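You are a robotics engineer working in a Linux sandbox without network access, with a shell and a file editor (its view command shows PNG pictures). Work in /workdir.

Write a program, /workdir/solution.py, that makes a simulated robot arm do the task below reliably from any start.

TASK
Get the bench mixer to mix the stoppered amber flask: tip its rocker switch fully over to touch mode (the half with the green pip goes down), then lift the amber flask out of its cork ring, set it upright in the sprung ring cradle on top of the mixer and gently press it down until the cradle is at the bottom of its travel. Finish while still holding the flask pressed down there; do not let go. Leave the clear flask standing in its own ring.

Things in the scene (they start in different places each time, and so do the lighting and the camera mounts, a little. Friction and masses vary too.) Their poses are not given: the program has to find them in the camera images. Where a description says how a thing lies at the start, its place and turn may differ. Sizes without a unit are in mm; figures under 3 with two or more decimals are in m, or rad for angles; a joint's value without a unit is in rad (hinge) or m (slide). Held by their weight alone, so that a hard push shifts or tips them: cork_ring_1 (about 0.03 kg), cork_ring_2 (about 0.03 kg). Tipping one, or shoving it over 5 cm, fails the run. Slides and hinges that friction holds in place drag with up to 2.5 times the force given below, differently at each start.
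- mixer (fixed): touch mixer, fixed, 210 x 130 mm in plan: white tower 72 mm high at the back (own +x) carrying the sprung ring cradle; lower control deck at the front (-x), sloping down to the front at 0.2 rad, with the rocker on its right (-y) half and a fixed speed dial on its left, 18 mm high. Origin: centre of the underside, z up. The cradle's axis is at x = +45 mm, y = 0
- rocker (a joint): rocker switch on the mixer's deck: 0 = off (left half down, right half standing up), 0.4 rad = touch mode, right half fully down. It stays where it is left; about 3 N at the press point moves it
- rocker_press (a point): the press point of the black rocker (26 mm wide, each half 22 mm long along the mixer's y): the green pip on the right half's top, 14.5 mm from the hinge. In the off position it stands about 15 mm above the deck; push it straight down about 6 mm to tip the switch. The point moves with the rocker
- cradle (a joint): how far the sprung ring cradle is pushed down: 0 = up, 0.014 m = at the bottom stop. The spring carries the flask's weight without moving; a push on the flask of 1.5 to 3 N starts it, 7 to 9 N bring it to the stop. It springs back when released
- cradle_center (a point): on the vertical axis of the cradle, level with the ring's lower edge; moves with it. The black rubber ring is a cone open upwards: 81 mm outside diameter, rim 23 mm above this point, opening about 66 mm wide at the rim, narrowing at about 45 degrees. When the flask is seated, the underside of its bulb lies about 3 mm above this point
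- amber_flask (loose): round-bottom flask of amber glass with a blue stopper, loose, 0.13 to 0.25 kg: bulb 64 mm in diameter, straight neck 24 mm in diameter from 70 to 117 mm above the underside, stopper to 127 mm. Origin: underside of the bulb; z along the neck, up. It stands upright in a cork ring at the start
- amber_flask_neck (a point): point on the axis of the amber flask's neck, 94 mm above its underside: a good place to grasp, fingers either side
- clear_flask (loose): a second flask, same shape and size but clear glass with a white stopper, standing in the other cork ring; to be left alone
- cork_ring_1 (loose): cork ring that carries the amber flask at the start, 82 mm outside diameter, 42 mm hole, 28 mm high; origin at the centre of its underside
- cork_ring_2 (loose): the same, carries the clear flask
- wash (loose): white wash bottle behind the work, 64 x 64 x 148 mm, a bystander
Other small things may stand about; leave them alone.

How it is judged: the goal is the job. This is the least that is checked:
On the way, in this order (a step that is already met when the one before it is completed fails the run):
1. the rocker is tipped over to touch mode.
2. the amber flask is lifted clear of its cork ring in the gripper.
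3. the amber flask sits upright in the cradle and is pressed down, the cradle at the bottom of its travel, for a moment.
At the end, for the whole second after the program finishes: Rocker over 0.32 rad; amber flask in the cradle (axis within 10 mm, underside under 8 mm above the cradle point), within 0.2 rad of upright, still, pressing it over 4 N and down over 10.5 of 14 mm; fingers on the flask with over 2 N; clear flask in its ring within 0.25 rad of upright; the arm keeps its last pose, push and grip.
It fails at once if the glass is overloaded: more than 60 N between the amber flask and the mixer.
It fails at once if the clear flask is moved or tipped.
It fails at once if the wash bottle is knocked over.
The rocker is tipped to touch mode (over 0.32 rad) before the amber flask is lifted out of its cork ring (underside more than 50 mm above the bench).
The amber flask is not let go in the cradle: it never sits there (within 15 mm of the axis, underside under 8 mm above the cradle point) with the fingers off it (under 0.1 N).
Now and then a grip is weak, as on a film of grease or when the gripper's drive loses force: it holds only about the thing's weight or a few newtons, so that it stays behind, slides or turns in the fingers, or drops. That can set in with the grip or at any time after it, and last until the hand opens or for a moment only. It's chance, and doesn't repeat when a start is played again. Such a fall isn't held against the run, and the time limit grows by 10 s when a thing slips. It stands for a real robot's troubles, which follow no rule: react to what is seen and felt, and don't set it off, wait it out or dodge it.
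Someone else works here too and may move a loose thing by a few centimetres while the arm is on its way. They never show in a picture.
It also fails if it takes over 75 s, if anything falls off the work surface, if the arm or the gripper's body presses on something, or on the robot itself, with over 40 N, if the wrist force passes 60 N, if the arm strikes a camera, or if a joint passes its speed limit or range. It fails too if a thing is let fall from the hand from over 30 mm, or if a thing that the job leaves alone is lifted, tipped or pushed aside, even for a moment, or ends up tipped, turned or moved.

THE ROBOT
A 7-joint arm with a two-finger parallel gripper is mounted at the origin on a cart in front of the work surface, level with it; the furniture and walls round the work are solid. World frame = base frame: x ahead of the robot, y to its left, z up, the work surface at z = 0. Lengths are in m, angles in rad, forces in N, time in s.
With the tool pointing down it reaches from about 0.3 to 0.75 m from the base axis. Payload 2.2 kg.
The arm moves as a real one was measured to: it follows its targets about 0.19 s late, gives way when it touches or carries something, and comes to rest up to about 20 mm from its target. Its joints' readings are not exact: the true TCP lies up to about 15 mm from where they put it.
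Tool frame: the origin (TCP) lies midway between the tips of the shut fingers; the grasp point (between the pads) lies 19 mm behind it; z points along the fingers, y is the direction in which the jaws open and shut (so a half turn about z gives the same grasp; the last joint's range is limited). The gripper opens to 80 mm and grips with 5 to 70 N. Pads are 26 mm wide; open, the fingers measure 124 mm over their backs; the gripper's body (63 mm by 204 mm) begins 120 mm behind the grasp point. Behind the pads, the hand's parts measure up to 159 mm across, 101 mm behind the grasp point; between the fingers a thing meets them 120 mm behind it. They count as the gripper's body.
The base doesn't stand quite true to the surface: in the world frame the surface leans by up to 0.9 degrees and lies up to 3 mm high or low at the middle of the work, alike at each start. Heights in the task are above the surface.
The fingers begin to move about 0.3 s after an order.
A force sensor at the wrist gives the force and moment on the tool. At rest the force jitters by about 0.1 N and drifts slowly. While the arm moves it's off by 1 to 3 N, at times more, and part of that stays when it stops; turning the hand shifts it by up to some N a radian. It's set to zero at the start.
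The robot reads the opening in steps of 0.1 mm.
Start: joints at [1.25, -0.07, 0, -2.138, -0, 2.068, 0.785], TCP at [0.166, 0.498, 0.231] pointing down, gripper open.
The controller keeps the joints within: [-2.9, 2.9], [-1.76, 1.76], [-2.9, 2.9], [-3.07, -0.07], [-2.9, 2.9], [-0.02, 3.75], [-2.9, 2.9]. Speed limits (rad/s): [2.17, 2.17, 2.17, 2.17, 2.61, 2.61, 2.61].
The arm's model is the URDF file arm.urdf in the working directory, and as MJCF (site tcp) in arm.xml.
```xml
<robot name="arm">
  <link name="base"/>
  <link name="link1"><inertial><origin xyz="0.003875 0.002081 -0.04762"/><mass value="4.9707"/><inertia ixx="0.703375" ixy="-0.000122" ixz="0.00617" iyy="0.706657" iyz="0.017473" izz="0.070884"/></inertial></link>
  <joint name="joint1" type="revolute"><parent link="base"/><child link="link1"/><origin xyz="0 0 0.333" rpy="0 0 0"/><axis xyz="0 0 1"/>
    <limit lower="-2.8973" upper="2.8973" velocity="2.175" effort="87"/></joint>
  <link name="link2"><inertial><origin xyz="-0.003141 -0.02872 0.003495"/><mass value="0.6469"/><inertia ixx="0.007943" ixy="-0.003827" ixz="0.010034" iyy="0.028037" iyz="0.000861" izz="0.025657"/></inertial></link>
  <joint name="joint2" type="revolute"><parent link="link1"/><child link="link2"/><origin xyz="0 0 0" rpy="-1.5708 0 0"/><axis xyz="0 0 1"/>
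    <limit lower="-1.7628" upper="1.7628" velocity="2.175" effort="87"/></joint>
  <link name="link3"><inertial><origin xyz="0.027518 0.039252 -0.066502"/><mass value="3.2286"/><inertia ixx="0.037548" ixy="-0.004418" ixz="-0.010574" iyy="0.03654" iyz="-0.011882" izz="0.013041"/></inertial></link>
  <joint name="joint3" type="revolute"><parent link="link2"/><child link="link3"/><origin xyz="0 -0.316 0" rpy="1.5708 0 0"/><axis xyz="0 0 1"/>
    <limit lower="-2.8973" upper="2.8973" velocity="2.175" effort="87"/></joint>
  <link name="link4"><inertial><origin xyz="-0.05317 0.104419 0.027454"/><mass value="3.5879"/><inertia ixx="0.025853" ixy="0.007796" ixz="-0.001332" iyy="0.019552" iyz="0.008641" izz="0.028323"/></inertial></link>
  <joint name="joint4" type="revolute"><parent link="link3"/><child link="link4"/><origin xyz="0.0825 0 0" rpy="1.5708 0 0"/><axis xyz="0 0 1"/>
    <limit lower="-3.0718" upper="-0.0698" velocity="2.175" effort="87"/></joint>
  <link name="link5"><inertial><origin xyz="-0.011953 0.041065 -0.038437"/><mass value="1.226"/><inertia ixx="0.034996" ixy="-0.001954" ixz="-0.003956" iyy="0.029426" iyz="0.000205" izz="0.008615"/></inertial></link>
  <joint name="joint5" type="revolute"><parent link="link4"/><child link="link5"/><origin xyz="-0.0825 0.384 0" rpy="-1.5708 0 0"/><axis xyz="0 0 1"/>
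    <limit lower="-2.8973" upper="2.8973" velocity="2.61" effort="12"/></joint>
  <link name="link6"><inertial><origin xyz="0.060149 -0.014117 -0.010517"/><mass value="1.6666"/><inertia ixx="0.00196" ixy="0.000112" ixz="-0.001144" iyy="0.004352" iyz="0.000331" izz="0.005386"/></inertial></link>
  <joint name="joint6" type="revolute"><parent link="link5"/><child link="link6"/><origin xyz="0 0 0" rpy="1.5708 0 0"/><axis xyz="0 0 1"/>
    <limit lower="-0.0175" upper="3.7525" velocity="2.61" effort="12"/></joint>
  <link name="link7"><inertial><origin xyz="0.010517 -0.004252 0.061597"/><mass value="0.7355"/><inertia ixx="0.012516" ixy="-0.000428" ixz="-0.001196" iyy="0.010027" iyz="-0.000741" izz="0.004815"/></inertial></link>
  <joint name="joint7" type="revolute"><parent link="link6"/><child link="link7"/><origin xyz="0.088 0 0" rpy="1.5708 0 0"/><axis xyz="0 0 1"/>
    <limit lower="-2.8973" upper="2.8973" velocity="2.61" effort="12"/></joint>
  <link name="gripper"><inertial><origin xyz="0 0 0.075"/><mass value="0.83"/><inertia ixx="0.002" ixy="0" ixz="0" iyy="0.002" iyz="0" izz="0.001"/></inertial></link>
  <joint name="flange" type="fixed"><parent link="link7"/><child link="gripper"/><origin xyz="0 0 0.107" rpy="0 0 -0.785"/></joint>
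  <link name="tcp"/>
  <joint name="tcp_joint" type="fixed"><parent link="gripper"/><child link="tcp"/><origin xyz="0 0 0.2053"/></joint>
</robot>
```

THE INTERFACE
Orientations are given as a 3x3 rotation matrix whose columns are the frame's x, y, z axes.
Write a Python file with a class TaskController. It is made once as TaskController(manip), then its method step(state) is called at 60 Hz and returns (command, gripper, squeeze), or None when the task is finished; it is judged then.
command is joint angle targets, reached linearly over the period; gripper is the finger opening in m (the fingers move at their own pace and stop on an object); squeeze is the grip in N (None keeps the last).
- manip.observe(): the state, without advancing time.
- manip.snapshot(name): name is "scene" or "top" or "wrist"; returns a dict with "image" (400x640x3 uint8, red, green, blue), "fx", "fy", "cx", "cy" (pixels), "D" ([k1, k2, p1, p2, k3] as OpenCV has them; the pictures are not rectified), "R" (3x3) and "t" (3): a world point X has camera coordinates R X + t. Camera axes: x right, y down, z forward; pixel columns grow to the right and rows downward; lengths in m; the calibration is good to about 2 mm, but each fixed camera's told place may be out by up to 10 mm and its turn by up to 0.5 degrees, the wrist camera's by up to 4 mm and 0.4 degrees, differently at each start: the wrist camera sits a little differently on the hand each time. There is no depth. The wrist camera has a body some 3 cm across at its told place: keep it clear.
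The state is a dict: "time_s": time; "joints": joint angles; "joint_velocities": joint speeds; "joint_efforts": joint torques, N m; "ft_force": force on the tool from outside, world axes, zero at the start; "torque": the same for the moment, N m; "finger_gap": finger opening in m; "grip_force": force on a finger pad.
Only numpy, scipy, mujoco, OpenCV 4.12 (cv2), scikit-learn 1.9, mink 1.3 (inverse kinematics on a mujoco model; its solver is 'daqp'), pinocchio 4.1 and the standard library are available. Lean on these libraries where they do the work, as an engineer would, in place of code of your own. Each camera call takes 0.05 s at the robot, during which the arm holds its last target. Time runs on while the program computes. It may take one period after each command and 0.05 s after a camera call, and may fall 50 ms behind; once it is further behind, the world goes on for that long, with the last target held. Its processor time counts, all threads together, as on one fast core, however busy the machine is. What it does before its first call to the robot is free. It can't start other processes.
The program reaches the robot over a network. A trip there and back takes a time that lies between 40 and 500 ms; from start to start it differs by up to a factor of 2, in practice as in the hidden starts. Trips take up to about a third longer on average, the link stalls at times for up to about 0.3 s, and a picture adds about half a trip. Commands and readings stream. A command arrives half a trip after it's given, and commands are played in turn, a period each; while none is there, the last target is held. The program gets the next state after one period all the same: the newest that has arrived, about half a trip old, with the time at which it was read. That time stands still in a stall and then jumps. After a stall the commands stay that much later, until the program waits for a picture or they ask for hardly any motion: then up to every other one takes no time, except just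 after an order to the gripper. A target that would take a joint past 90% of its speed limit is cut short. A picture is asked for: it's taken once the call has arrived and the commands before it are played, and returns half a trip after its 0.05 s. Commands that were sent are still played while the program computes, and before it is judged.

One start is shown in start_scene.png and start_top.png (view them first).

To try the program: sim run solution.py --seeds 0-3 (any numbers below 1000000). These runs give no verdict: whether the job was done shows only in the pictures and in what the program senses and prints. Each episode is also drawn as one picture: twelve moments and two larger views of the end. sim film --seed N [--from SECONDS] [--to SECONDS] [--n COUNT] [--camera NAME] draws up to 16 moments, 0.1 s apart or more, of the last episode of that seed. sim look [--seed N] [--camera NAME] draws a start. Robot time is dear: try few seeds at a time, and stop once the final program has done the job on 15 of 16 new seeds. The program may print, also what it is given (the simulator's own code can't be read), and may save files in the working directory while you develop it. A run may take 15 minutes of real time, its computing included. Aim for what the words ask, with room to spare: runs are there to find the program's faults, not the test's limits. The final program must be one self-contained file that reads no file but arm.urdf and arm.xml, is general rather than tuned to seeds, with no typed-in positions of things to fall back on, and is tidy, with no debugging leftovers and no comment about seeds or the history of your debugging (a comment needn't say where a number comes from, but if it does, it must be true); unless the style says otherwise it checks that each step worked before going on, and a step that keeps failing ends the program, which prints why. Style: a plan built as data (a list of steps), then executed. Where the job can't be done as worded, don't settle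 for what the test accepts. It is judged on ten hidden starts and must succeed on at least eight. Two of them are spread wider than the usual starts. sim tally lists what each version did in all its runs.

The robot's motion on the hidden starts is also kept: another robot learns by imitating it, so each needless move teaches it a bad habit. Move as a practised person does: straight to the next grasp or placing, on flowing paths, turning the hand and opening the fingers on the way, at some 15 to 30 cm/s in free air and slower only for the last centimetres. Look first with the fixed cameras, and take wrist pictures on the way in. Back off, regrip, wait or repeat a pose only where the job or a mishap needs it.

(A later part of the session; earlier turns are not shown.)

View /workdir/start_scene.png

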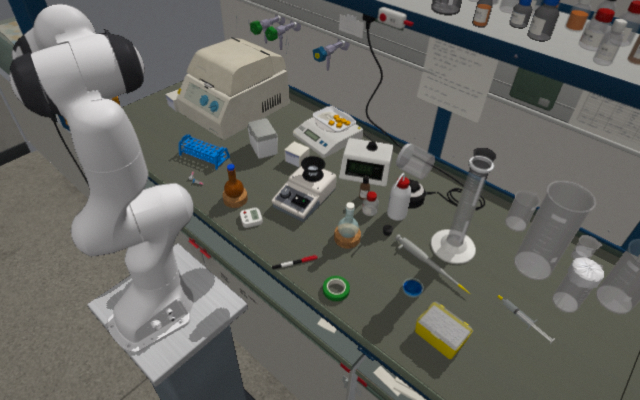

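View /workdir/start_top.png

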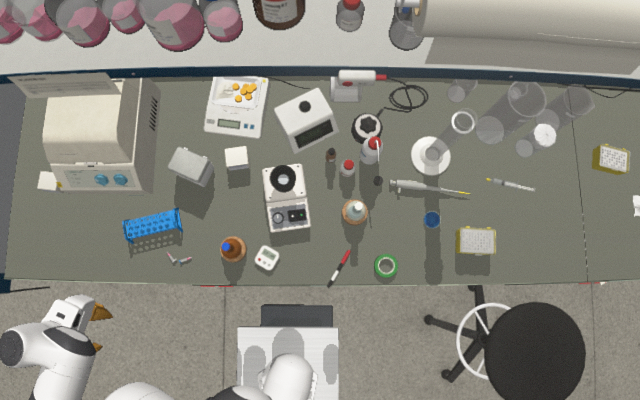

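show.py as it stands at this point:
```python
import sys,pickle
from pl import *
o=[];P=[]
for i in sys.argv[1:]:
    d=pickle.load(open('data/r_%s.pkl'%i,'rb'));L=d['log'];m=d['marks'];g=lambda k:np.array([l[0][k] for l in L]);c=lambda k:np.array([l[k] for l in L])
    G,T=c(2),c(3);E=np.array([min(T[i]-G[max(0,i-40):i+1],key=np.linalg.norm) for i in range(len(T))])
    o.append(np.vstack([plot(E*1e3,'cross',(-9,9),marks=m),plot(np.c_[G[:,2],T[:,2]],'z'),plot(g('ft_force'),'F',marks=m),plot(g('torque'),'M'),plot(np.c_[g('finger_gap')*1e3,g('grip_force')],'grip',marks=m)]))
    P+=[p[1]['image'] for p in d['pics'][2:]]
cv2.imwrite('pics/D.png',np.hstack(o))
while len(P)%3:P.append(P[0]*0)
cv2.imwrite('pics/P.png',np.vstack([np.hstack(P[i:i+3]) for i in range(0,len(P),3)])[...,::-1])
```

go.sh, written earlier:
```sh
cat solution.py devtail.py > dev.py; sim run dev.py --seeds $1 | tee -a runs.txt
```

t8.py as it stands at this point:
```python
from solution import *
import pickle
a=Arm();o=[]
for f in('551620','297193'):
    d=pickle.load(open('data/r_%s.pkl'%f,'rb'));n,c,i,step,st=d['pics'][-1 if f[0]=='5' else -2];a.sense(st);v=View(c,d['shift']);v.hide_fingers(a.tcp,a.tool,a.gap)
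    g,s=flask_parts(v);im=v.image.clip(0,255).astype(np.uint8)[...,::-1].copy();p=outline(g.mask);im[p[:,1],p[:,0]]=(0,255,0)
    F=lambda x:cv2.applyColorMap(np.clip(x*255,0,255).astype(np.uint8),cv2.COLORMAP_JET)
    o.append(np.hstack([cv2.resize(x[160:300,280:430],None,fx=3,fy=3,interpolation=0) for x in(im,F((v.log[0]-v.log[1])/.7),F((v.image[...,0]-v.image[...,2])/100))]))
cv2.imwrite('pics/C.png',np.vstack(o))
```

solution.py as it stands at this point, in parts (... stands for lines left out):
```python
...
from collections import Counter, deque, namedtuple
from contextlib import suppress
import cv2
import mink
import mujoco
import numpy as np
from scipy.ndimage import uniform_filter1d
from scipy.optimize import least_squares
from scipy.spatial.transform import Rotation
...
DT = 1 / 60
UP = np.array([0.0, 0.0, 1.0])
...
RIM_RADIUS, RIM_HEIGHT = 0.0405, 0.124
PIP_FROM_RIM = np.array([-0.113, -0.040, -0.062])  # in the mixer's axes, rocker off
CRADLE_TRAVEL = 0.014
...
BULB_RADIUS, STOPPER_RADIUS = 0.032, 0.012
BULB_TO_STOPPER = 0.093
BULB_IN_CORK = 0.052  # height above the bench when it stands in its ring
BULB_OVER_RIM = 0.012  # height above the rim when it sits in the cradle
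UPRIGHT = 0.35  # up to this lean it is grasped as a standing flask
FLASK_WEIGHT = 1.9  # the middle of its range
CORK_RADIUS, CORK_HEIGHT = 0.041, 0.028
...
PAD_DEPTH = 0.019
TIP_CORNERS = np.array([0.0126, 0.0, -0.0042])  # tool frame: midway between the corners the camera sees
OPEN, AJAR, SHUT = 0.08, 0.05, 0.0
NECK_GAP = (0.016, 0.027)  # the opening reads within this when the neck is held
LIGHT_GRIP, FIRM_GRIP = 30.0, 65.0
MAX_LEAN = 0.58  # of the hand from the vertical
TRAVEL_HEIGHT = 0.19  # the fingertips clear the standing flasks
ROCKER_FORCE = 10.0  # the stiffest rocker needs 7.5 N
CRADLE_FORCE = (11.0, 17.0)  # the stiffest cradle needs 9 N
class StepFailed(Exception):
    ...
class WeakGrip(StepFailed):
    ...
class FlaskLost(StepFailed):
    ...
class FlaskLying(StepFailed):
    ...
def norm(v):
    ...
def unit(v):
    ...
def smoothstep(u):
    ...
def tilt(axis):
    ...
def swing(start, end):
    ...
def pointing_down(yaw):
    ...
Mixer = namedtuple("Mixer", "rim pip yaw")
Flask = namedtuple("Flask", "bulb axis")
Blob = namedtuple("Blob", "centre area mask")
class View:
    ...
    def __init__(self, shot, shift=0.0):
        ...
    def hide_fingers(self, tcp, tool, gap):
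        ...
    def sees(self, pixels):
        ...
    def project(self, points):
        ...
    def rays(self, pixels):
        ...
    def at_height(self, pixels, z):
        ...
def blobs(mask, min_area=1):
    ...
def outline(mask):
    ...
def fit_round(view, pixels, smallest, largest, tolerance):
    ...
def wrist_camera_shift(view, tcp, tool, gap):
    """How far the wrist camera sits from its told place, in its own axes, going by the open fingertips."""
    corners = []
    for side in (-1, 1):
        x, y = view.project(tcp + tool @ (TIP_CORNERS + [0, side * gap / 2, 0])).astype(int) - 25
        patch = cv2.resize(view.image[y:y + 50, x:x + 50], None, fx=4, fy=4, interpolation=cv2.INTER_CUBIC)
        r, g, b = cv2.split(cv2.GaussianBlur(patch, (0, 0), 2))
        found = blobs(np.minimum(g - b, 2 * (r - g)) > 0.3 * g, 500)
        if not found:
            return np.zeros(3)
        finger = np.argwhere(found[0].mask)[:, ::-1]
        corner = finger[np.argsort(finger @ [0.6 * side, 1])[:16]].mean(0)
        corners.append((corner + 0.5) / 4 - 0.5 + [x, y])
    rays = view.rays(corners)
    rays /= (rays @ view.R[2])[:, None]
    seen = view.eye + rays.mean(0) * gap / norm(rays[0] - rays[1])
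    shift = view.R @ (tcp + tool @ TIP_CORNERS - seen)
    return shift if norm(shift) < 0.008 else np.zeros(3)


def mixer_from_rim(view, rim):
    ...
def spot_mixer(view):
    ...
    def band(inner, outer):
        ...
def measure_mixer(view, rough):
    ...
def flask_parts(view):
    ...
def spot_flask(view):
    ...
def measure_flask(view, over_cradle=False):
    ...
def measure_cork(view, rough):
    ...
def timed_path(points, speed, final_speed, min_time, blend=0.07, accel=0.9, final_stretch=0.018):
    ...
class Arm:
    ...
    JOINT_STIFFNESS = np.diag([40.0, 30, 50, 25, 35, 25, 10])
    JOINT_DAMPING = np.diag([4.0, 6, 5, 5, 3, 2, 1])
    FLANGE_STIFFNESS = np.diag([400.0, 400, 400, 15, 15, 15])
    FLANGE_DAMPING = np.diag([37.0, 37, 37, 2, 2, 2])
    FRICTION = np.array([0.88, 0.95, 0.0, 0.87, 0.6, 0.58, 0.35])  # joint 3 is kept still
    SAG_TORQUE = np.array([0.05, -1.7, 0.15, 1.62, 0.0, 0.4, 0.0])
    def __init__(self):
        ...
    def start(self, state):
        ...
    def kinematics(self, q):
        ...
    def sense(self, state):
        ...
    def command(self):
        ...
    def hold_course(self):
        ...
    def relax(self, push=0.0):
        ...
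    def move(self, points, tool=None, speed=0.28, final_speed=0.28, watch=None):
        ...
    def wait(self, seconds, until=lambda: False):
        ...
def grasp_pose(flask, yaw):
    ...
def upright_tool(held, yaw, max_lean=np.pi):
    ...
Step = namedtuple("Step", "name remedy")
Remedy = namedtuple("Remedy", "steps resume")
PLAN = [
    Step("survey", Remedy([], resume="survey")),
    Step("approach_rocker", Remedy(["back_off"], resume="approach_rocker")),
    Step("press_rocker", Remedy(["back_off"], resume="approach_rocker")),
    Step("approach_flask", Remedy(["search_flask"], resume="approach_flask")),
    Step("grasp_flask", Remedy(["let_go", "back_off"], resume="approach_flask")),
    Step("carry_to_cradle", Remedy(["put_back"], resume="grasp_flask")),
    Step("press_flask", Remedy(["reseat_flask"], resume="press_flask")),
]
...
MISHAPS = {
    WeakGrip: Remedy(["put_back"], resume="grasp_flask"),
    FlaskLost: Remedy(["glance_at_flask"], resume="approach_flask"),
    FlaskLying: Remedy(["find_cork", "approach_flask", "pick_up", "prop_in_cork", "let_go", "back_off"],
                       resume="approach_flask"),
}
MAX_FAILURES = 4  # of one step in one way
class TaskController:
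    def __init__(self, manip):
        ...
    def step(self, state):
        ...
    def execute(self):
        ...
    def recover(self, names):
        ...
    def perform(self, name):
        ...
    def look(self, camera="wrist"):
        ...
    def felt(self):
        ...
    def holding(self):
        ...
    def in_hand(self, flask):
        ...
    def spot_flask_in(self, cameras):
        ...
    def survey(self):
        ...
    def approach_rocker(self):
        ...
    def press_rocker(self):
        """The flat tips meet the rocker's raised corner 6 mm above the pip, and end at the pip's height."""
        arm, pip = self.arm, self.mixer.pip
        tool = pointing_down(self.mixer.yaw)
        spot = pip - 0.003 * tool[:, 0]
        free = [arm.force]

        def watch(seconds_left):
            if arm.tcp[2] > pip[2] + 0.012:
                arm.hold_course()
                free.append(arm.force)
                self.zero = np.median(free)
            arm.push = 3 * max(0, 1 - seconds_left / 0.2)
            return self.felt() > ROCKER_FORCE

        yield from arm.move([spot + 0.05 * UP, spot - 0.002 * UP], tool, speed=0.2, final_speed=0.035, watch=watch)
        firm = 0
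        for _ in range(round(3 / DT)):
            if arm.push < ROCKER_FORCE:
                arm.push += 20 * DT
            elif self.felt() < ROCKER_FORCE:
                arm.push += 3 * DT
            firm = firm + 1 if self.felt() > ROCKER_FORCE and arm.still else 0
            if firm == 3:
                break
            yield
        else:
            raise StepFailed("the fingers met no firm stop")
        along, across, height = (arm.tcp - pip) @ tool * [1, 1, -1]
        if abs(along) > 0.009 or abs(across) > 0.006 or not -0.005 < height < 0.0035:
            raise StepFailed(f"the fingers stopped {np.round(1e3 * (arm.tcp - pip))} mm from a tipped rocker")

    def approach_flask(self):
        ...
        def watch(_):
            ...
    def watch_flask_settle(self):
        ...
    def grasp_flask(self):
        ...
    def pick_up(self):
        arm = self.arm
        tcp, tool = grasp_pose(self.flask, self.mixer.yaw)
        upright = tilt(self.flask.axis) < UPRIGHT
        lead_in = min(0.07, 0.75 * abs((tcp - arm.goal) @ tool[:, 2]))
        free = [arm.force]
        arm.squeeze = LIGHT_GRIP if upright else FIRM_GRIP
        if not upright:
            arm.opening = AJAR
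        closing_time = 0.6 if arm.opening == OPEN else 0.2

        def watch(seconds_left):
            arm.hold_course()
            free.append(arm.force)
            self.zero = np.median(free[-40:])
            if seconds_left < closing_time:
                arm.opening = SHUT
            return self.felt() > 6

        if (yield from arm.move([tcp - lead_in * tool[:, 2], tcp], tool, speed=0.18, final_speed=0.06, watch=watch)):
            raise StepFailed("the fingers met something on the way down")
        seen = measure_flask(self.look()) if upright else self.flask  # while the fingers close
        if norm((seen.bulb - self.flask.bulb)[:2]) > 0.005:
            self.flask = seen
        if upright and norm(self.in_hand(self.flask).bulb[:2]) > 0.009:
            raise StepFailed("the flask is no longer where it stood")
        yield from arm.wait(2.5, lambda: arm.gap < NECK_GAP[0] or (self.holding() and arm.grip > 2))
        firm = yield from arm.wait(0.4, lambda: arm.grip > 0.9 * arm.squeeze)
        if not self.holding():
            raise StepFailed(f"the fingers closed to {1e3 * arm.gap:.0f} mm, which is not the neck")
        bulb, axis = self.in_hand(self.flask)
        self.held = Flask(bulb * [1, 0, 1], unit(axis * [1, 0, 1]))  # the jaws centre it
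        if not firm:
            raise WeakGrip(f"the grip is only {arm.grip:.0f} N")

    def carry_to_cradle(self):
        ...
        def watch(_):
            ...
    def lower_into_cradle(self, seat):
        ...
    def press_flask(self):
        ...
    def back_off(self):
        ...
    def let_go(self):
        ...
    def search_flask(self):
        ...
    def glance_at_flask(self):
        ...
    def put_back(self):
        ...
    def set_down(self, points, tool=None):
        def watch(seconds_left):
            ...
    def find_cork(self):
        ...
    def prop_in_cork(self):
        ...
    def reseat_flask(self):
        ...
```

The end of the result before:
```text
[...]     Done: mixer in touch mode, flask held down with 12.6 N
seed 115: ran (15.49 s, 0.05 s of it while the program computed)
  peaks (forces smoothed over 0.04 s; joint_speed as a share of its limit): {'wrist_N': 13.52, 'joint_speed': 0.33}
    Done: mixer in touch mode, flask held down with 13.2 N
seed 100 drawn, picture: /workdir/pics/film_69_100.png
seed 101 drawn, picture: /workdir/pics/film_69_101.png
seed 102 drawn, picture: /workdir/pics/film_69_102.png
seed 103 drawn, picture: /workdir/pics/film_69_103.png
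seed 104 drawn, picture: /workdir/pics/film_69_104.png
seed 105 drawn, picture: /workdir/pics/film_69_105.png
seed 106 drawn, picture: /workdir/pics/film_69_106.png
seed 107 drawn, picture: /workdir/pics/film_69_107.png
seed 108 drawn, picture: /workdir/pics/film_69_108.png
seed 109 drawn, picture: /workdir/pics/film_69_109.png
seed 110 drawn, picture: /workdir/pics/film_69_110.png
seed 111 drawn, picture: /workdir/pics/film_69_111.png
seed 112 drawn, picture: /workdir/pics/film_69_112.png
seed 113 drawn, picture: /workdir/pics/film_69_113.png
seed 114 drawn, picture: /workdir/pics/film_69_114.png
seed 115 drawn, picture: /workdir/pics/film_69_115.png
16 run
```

```bash
cd /workdir; bash go.sh 106 | cut -c1-200 | tee /tmp/o; python show.py $(grep -o "ID [0-9]*" /tmp/o | cut -c4-)
```

View /workdir/pics/P.png

View /workdir/pics/D.png

```text
seed 106: ran (15.33 s, 0.05 s of it while the program computed)
  peaks (forces smoothed over 0.04 s; joint_speed as a share of its limit): {'wrist_N': 12.89, 'joint_speed': 0.35}
  printed:
    ID 303366 [0. 0. 0.]
      0.0 survey           tcp [0.1648 0.496  0.2265] err [-0.  0. -0.] F -0.0 gap 80.5 grip 0 [ 0.5337 -0.0616  0.124 ] [ 0.4251 -0.0981  0.062 ] -0.016374749830683
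      3.4 approach_rocker  tcp [ 0.4504 -0.0971  0.1802] err [0.3 1.4 0.2] F -1.6 gap 0.4 grip 0 [ 0.549  -0.0611  0.1262] [ 0.4343 -0.0993  0.0642] -0.018362372373720872
      6.3 press_rocker     tcp [ 0.4324 -0.1005  0.0635] err [ 1.1 -1.3  1.4] F 11.0 gap 0.4 grip 5 [ 0.549  -0.0611  0.1262] [ 0.4343 -0.0993  0.0642] -0.018362372373720872
      8.2 approach_flask   tcp [0.5293 0.1794 0.1889] err [ 0.5 -0.2 -1.1] F -0.1 gap 80.0 grip 0 [0.5628 0.1842 0.0536] [-0.0155  0.0028  0.9999]
     10.4 grasp_flask      tcp [0.5636 0.1839 0.0903] err [ 1.5 -0.5 -1.2] F 0.3 gap 21.6 grip 30 [0.5628 0.1842 0.0536] [-0.0155  0.0028  0.9999]
     13.0 carry_to_cradle  tcp [ 0.5512 -0.0614  0.1683] err [ 0.8 -0.3  7.4] F 5.5 gap 21.6 grip 30 [0.5628 0.1842 0.0536] [-0.0155  0.0028  0.9999]
     13.8 press_flask      tcp [ 0.5514 -0.0614  0.1599] err [ 1.  -0.3 -1. ] F 13.0 gap 21.6 grip 30 [ 0.5487 -0.0617  0.1283] [ 0.0336 -0.0075  0.9994]
    Done: mixer in touch mode, flask held down with 13.0 N
seed 106 drawn, picture: /workdir/pics/film_70_106.png
1 run
```

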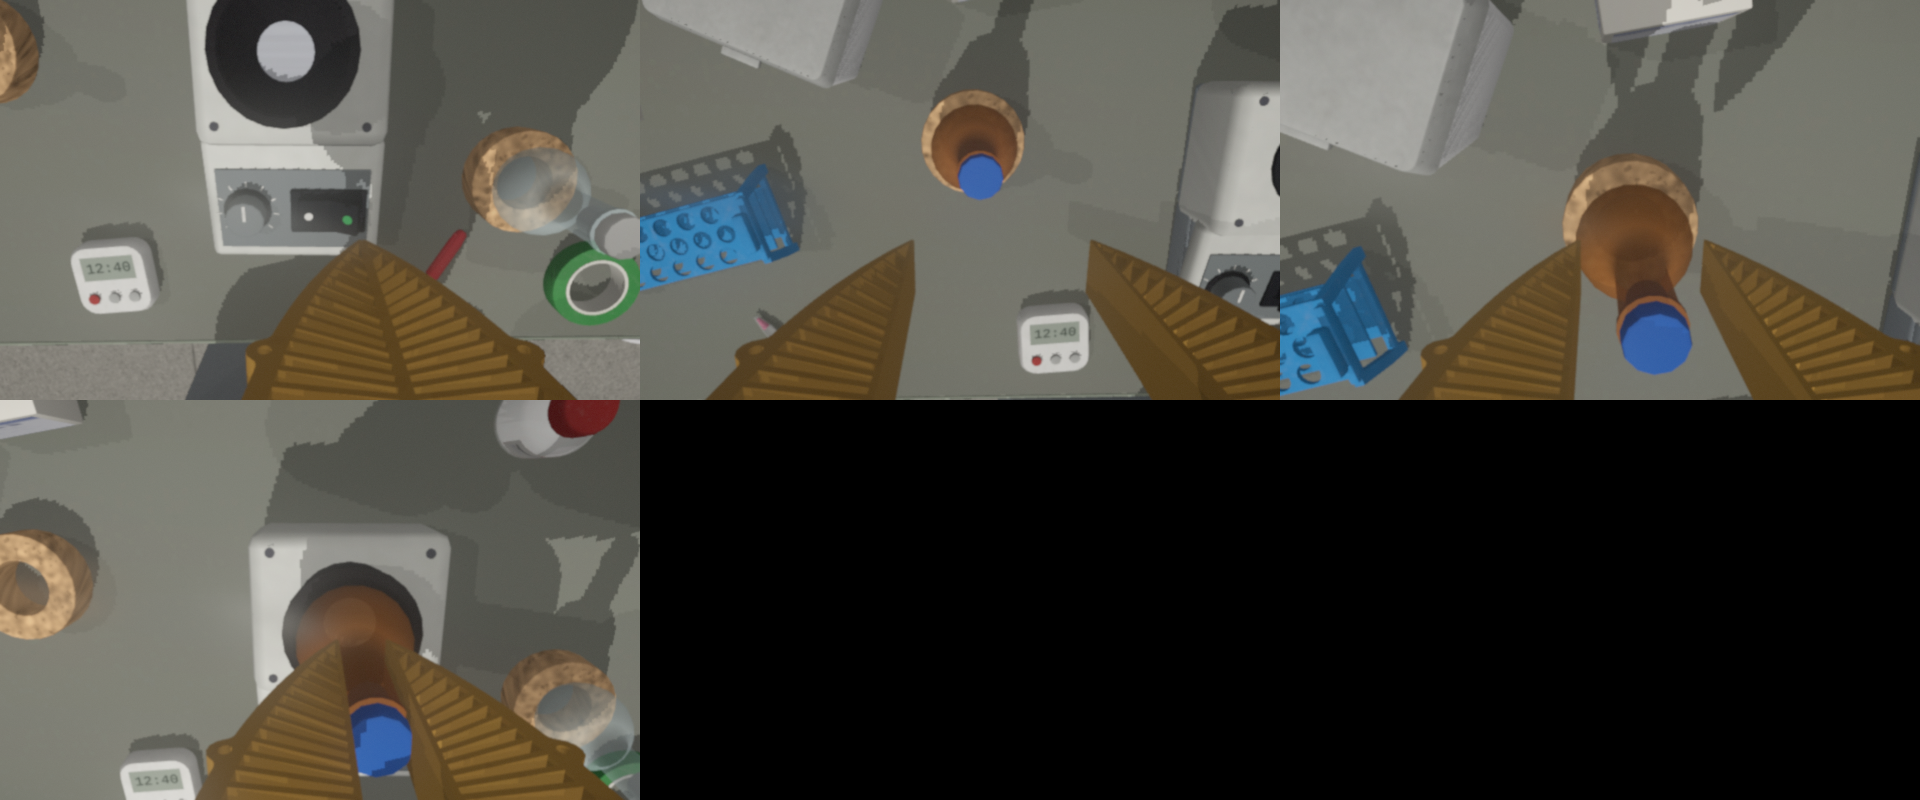

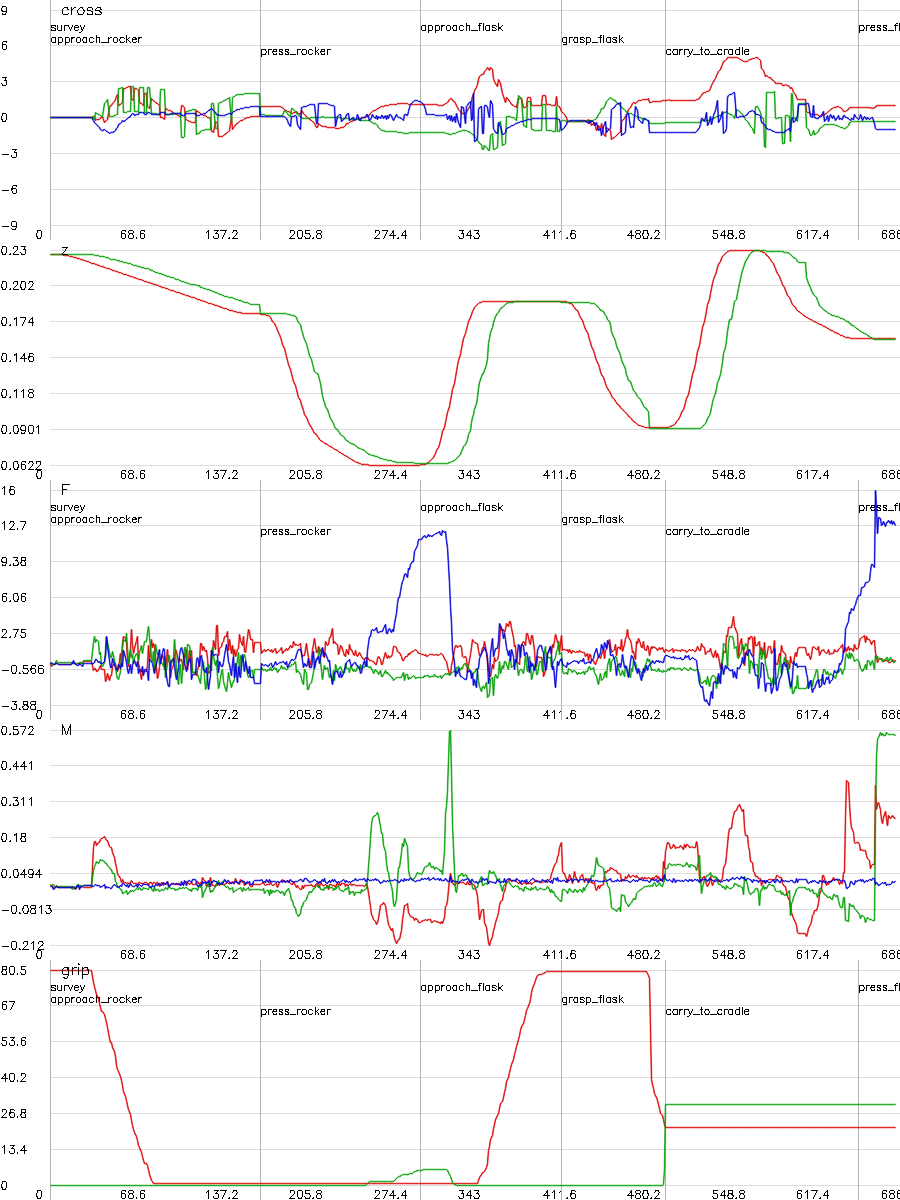

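```bash
cd /workdir; cat > t11.py <<'E'
import re,pickle,glob
src=open('solution.py').read();exec(re.sub(r"return shift if .*","return shift",src))
np.set_printoptions(precision=1,suppress=True,linewidth=250)
a=Arm();o=[]
for f in sorted(glob.glob('data/r_*')):
    d=pickle.load(open(f,'rb'));n,c,i,step,st=d['pics'][1];a.sense(st);v=View(c);s=wrist_camera_shift(v,a.tcp,a.tool,a.gap)
    m0=spot_mixer(View(d['pics'][0][1]));k=[i for i,n in d['marks'] if n=='approach_flask'][0];z=d['log'][k][3][2]
    print(f[7:13],s*1e3,np.array([z-measure_mixer(View(d['pics'][2][1],x),m0).pip[2] for x in(s,0)])*1e3)
    if f[7:13] in('303366','711356','258398','125088'):
        P=cv2.resize(v.image[210:290,240:490],None,fx=3,fy=3,interpolation=cv2.INTER_CUBIC);r,g,b=cv2.split(cv2.GaussianBlur(P,(0,0),1.5))
        o.append(np.hstack([P.clip(0,255).astype(np.uint8)[...,::-1],cv2.applyColorMap(np.clip(np.minimum(g-b,2*(r-g))/g/.6*255,0,255).astype(np.uint8),cv2.COLORMAP_JET)]))
cv2.imwrite('pics/C.png',np.vstack(o))
E
python t11.py
```

View /workdir/pics/C.png

```text
025978 [-1.3  0.3  2.3] [ 1.5 -0.6]
114724 [-0.8  3.7 -1.2] [0.8 3. ]
125088 [-1.6 -1.6 -2.4] [-0.1  1.7]
172488 [ 2.7 -0.8 -2.3] [0.4 2.5]
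202399 [0.2 0.5 2.2] [ 1.4 -0.5]
258398 [3.7 0.2 3.1] [ 0.9 -2. ]
289858 [ 0.6 -2.   2.8] [ 2.1 -1.2]
297193 [-0.9 -1.5  0.1] [-0.6 -1.1]
303366 [ 1.  -0.2 10.1] [ 9.2 -0.6]
326984 [1.2 0.4 1.1] [1.  0.1]
383330 [-0.4  0.1 -0.6] [1.4 2. ]
386319 [ 1.2 -0.4  0.9] [1.6 0.6]
395837 [ 2.6 -0.5 -0.5] [-0.3  0. ]
523223 [0.6 2.3 3.2] [ 1.  -1.4]
530165 [ 2.2 -0.2  0.4] [0.7 0.3]
551620 [ 2.7 -0.9  1.5] [ 1.5 -0.2]
567888 [-0.5 -2.3  1.7] [-0.  -2.3]
614505 [-0.3  1.9  1.4] [ 0.1 -0.8]
622855 [-0.5 -1.   2.5] [-0.3 -2.9]
622990 [-0.7 -1.7 -1.4] [-0.4  0.6]
624690 [0.  0.3 2.2] [ 0.8 -1.3]
711356 [ 3.2  4.5 -0.6] [0.3 2.2]
777694 [ 0.2  2.3 -1.6] [1.  3.2]
845978 [0.5 1.2 1.9] [ 0.1 -1.4]
858730 [-1.1 -0.2  2.2] [-0.1 -2.3]
878853 [-0.6 -1.2  1. ] [ 0.8 -0.5]
989140 [-2.   0.2  2.6] [ 0.6 -1.8]
```

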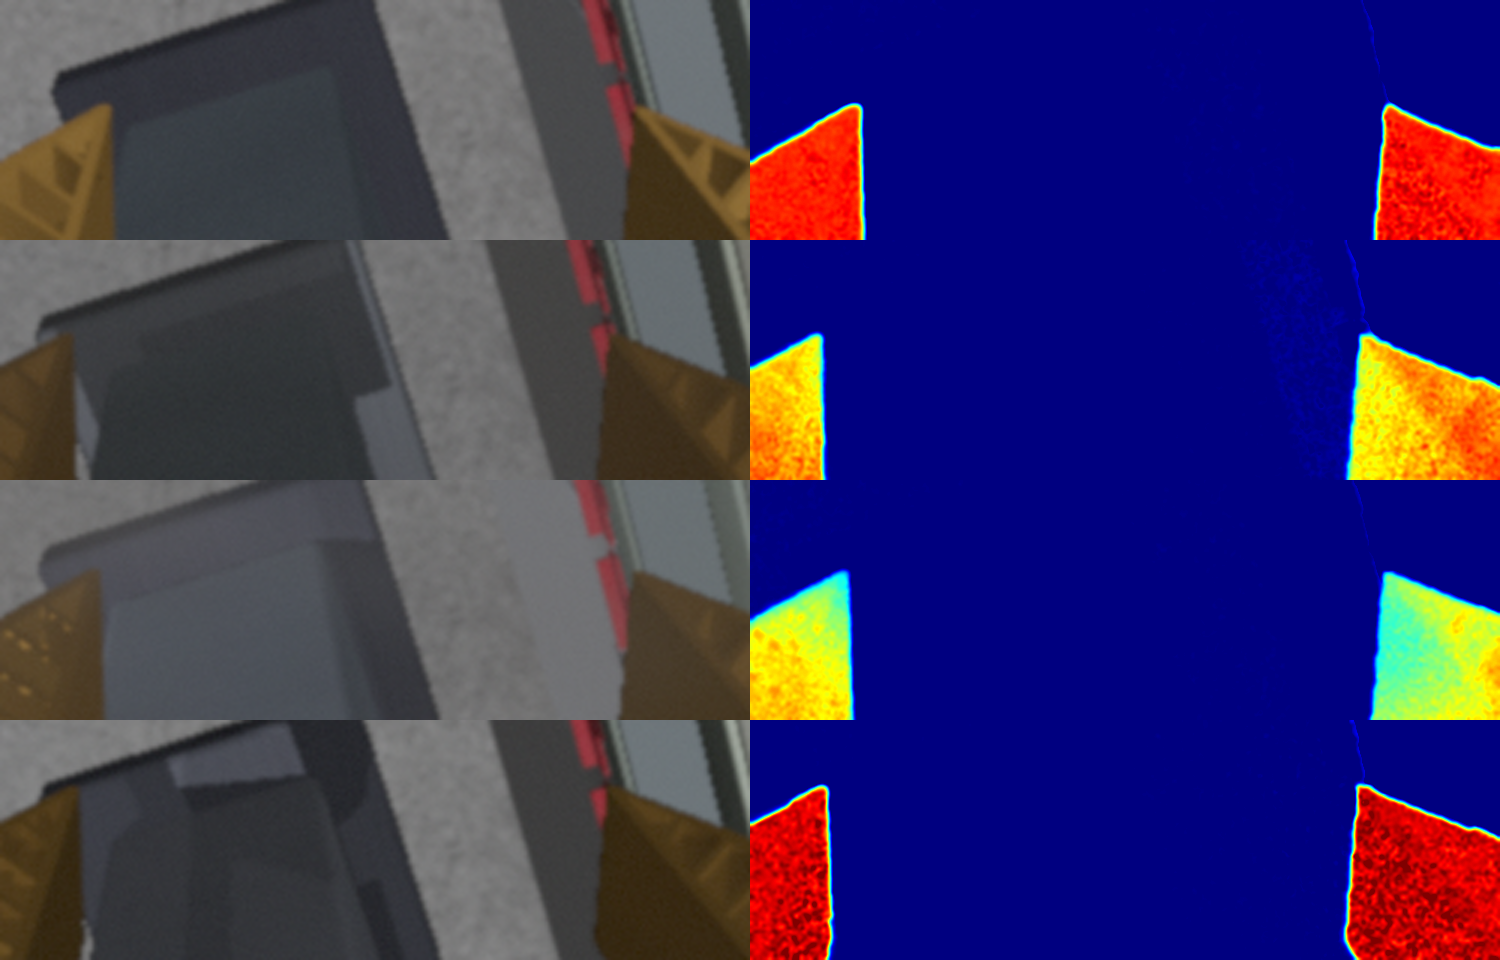

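```bash
cd /workdir; python - <<'E'
s=open('solution.py').read()
a=s.index("        found = blobs(np.minimum(g - b");b=s.index("        corners.append(")
s=s[:a]+'''        orange = np.minimum(g - b, 2 * (r - g)) / (np.abs(g) + 1)
        level = 0.25
        for _ in range(2):  # glare pales the tips, so the edge is put at half of the colour found there
            found = blobs(orange > level / 2, 500)
            if not found:
                return np.zeros(3)
            finger = np.argwhere(found[0].mask)[:, ::-1]
            tip = finger[np.argsort(finger @ [0.6 * side, 1])[:500]]
            corner, level = tip[:16].mean(0), np.percentile(orange[tip[:, 1], tip[:, 0]], 70)
'''+s[b:]
s=s.replace("norm(shift) < 0.008","norm(shift) < 0.007")
s=s.replace('''        free = [arm.force]

        def watch(seconds_left):
            if arm.tcp[2] > pip[2] + 0.012:''','''        free = [arm.force]
        touched_at = arm.tcp[2]

        def note_touch():
            nonlocal touched_at
            if self.felt() < 1.3:
                touched_at = arm.tcp[2]

        def watch(seconds_left):
            note_touch()
            if arm.tcp[2] > pip[2] + 0.012:''').replace('''        for _ in range(round(3 / DT)):
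''','''        for _ in range(round(3 / DT)):
            note_touch()
''').replace('''        if abs(along) > 0.009 or abs(across) > 0.006 or not -0.005 < height < 0.0035:''','''        tipped = -0.005 < height < 0.0035 or 0.0045 < touched_at - arm.tcp[2] < 0.009
        if abs(along) > 0.009 or abs(across) > 0.006 or not tipped:''')
open('solution.py','w').write(s)
E
cat > t11.py <<'E'
from solution import *
import pickle,glob
np.set_printoptions(precision=1,suppress=True,linewidth=250)
a=Arm();o=[]
for f in sorted(glob.glob('data/r_*')):
    d=pickle.load(open(f,'rb'));n,c,i,step,st=d['pics'][1];a.sense(st);v=View(c);s=wrist_camera_shift(v,a.tcp,a.tool,a.gap)
    m0=spot_mixer(View(d['pics'][0][1]));k0,k=[[i for i,n in d['marks'] if n==x][0] for x in('press_rocker','approach_flask')];L=d['log'][k0:k];z=np.array([l[3][2] for l in L]);F=np.array([l[0]['ft_force'][2] for l in L]);F=np.convolve(F,np.ones(6)/6)[:len(F)];F-=np.median(F[z>.074])
    o.append(1e3*np.r_[s@v.R@a.tool,z[-1]-measure_mixer(View(d['pics'][2][1],s),m0).pip[2],z[F<1.3][-1]-z[-1]])
o=np.array(o);print(o.T);print(o.mean(0),o.std(0))
E
python t11.py
```

```text
[[-0.7 -3.2  2.2  1.4 -1.  -1.1  1.1  1.4 -1.1 -0.7  0.   0.1  0.7 -3.  -0.   0.6  1.6 -2.2  0.4  2.1 -0.9 -4.3 -1.9 -1.7 -0.3  0.9 -0.9]
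 [-1.6 -0.8 -1.7  2.7  0.1  3.6  0.4 -0.9 -0.1  1.2 -0.4  1.2  2.6  0.5  2.   2.7 -0.5 -0.4 -0.5 -0.8 -0.1  3.3  0.1  0.5 -1.1 -0.7 -2.1]
 [-0.  -2.6 -2.1 -2.2  1.5  2.   1.9  0.2  0.9  0.9 -0.9  0.8 -0.8  1.9 -0.3  0.3  2.   0.5  2.1 -1.2  1.3 -1.8 -2.9  1.   1.7 -0.   1.6]
 [-0.7  0.4 -0.4  0.3  1.  -0.   0.6 -0.9  0.3  1.   1.1  1.5 -0.7  0.5  0.   0.1 -0.3 -0.2 -0.8 -0.6  0.1  0.3  0.2 -0.4 -0.5 -0.5 -0.2]
 [ 7.1  8.2  7.   5.5  6.7  5.9  7.7  6.7  6.8  7.   6.7  7.5  6.8  7.7  6.7  7.3  7.2  7.7  6.3  7.9  7.   7.2  7.1  7.5  7.3  7.8  7.2]]
[-0.4  0.3  0.2  0.   7.1] [1.6 1.5 1.5 0.6 0.6]
```

```bash
cd /workdir; sim run solution.py --seeds 200-215 | tee final.txt | grep -v -e "printed:" -e drawn; python - <<'E'
import re,cv2,numpy as np
L=[]
for s,p in re.findall(r'seed (\d+) drawn, picture: (\S+)',open('final.txt').read()):
    im=cv2.resize(cv2.imread(p)[675:],(900,337),interpolation=cv2.INTER_AREA)[40:290];cv2.putText(im,s,(5,25),0,.8,(0,255,255),2);L.append(im)
cv2.imwrite('pics/E.png',np.vstack([np.hstack(L[i:i+2]) for i in range(0,16,2)]))
E
```

View /workdir/pics/E.png

```text
seed 200: ran (13.49 s, 0.05 s of it while the program computed)
  peaks (forces smoothed over 0.04 s; joint_speed as a share of its limit): {'wrist_N': 15.12, 'joint_speed': 0.33}
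    Done: mixer in touch mode, flask held down with 13.2 N
seed 201: ran (15.52 s, 0.05 s of it while the program computed)
  peaks (forces smoothed over 0.04 s; joint_speed as a share of its limit): {'wrist_N': 13.97, 'joint_speed': 0.33}
    Done: mixer in touch mode, flask held down with 13.8 N
seed 202: ran (16.58 s, 0.06 s of it while the program computed)
  peaks (forces smoothed over 0.04 s; joint_speed as a share of its limit): {'wrist_N': 14.31, 'joint_speed': 0.31}
    carry_to_cradle: the grip is giving way
    Done: mixer in touch mode, flask held down with 13.8 N
seed 203: ran (15.29 s, 0.05 s of it while the program computed)
  peaks (forces smoothed over 0.04 s; joint_speed as a share of its limit): {'wrist_N': 13.42, 'joint_speed': 0.3}
    Done: mixer in touch mode, flask held down with 12.8 N
seed 204: ran (15.2 s)
  peaks (forces smoothed over 0.04 s; joint_speed as a share of its limit): {'wrist_N': 14.75, 'joint_speed': 0.31}
    Done: mixer in touch mode, flask held down with 13.6 N
seed 205: ran (16.19 s)
  peaks (forces smoothed over 0.04 s; joint_speed as a share of its limit): {'wrist_N': 13.21, 'joint_speed': 0.35}
    Done: mixer in touch mode, flask held down with 13.5 N
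seed 206: ran (14.32 s, 0.05 s of it while the program computed)
  peaks (forces smoothed over 0.04 s; joint_speed as a share of its limit): {'wrist_N': 13.65, 'joint_speed': 0.35}
    Done: mixer in touch mode, flask held down with 13.6 N
seed 207: ran (14.31 s, 0.05 s of it while the program computed)
  peaks (forces smoothed over 0.04 s; joint_speed as a share of its limit): {'wrist_N': 12.96, 'joint_speed': 0.32}
    Done: mixer in touch mode, flask held down with 13.2 N
seed 208: ran (14.05 s)
  peaks (forces smoothed over 0.04 s; joint_speed as a share of its limit): {'wrist_N': 13.88, 'joint_speed': 0.32}
    Done: mixer in touch mode, flask held down with 14.4 N
seed 209: ran (14.16 s, 0.05 s of it while the program computed)
  peaks (forces smoothed over 0.04 s; joint_speed as a share of its limit): {'wrist_N': 14.39, 'joint_speed': 0.3}
    Done: mixer in touch mode, flask held down with 12.6 N
seed 210: ran (13.88 s)
  peaks (forces smoothed over 0.04 s; joint_speed as a share of its limit): {'wrist_N': 15.39, 'joint_speed': 0.32}
    Done: mixer in touch mode, flask held down with 15.6 N
seed 211: ran (14.87 s, 0.05 s of it while the program computed)
  peaks (forces smoothed over 0.04 s; joint_speed as a share of its limit): {'wrist_N': 14.0, 'joint_speed': 0.36}
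    Done: mixer in touch mode, flask held down with 14.3 N
seed 212: ran (13.77 s)
  peaks (forces smoothed over 0.04 s; joint_speed as a share of its limit): {'wrist_N': 13.67, 'joint_speed': 0.34}
    Done: mixer in touch mode, flask held down with 13.7 N
seed 213: ran (13.63 s)
  peaks (forces smoothed over 0.04 s; joint_speed as a share of its limit): {'wrist_N': 13.73, 'joint_speed': 0.31}
    Done: mixer in touch mode, flask held down with 14.0 N
seed 214: ran (13.74 s)
  peaks (forces smoothed over 0.04 s; joint_speed as a share of its limit): {'wrist_N': 14.47, 'joint_speed': 0.37}
    Done: mixer in touch mode, flask held down with 14.5 N
seed 215: ran (15.2 s)
  peaks (forces smoothed over 0.04 s; joint_speed as a share of its limit): {'wrist_N': 14.04, 'joint_speed': 0.32}
    Done: mixer in touch mode, flask held down with 14.2 N
16 run
```

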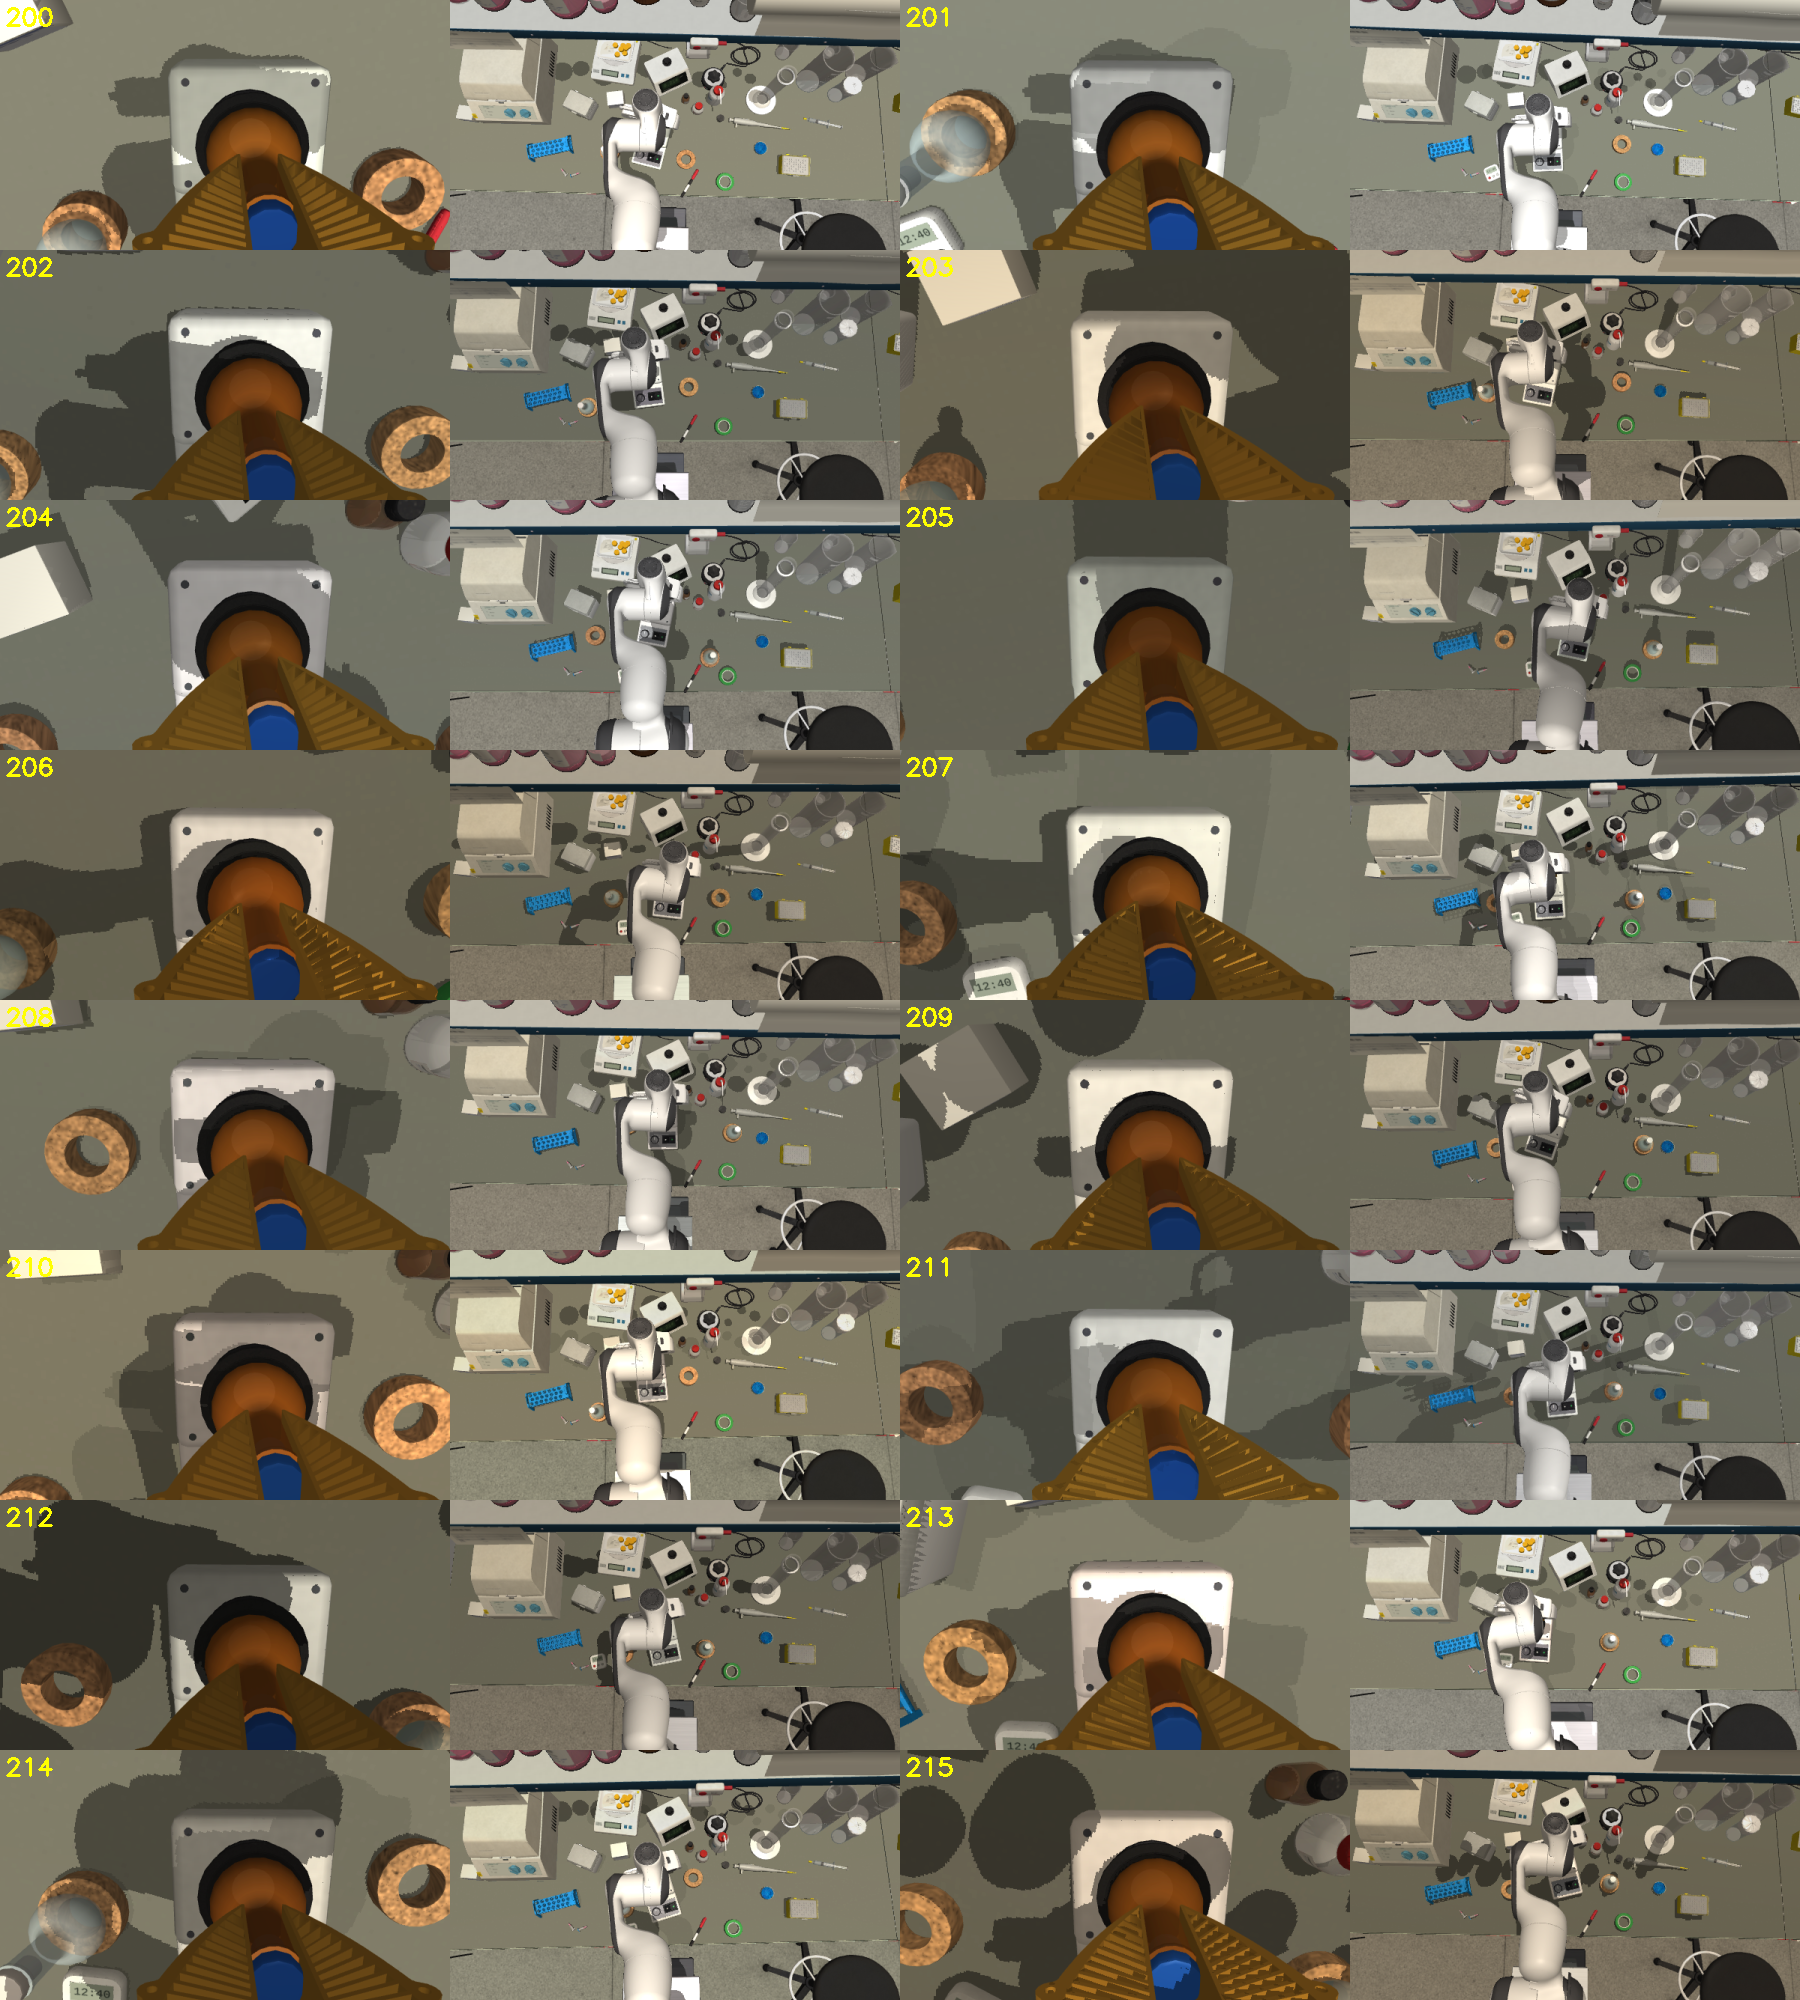

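```bash
cd /workdir; sim tally; grep -n -i -E "seed|pickle|debug|open\(" solution.py; awk 'length>120' solution.py; wc -l solution.py; mkdir -p dev; mv c0.py t[0-9]*.py probe*.py pl.py show.py exp*.py dev.py devtail.py v1.py go.sh runs.txt final.txt data dev/; ls
```

```text
versions 1-3: 16 runs
version 4, dev.py: 1 runs, on seeds 0; peak wrist force 15 N, highest fall 0 mm, largest shift of a thing to be left alone 1 mm
version 5, dev.py: 6 runs, on seeds 1-6; peak wrist force 16 N, highest fall 0 mm, largest shift of a thing to be left alone 1 mm
version 6, dev.py: 1 runs, on seeds 3; peak wrist force 15 N, highest fall 1 mm, largest shift of a thing to be left alone 0 mm
version 7, dev.py: 4 runs, on seeds 1,7-9; peak wrist force 24 N, highest fall 0 mm, largest shift of a thing to be left alone 1 mm
version 8, dev.py: 8 runs, on seeds 3,5,10-15; peak wrist force 14 N, highest fall 0 mm, largest shift of a thing to be left alone 2 mm
version 9, dev.py: 12 runs, on seeds 3,15-25; peak wrist force 15 N, highest fall 0 mm, largest shift of a thing to be left alone 2 mm
version 10, dev.py: 2 runs, on seeds 15,20; peak wrist force 15 N, highest fall 0 mm, largest shift of a thing to be left alone 7 mm
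version 11, dev.py: 2 runs, on seeds 4,25; peak wrist force 16 N, highest fall 2 mm, largest shift of a thing to be left alone 7 mm
version 12, dev.py: 1 runs, on seeds 23; peak wrist force 13 N, highest fall 1 mm, largest shift of a thing to be left alone 2 mm
version 13, solution.py: 16 runs, on seeds 100-115; peak wrist force 17 N, highest fall 1 mm, largest shift of a thing to be left alone 3 mm
version 14, dev.py: 1 runs, on seeds 106; peak wrist force 13 N, highest fall 0 mm, largest shift of a thing to be left alone 0 mm
version 15, solution.py as it stands: 16 runs, on seeds 200-215; peak wrist force 15 N, highest fall 0 mm, largest shift of a thing to be left alone 2 mm
841 solution.py
arm.urdf
arm.xml
dev
pics
solution.py
start_scene.png
start_top.png
```

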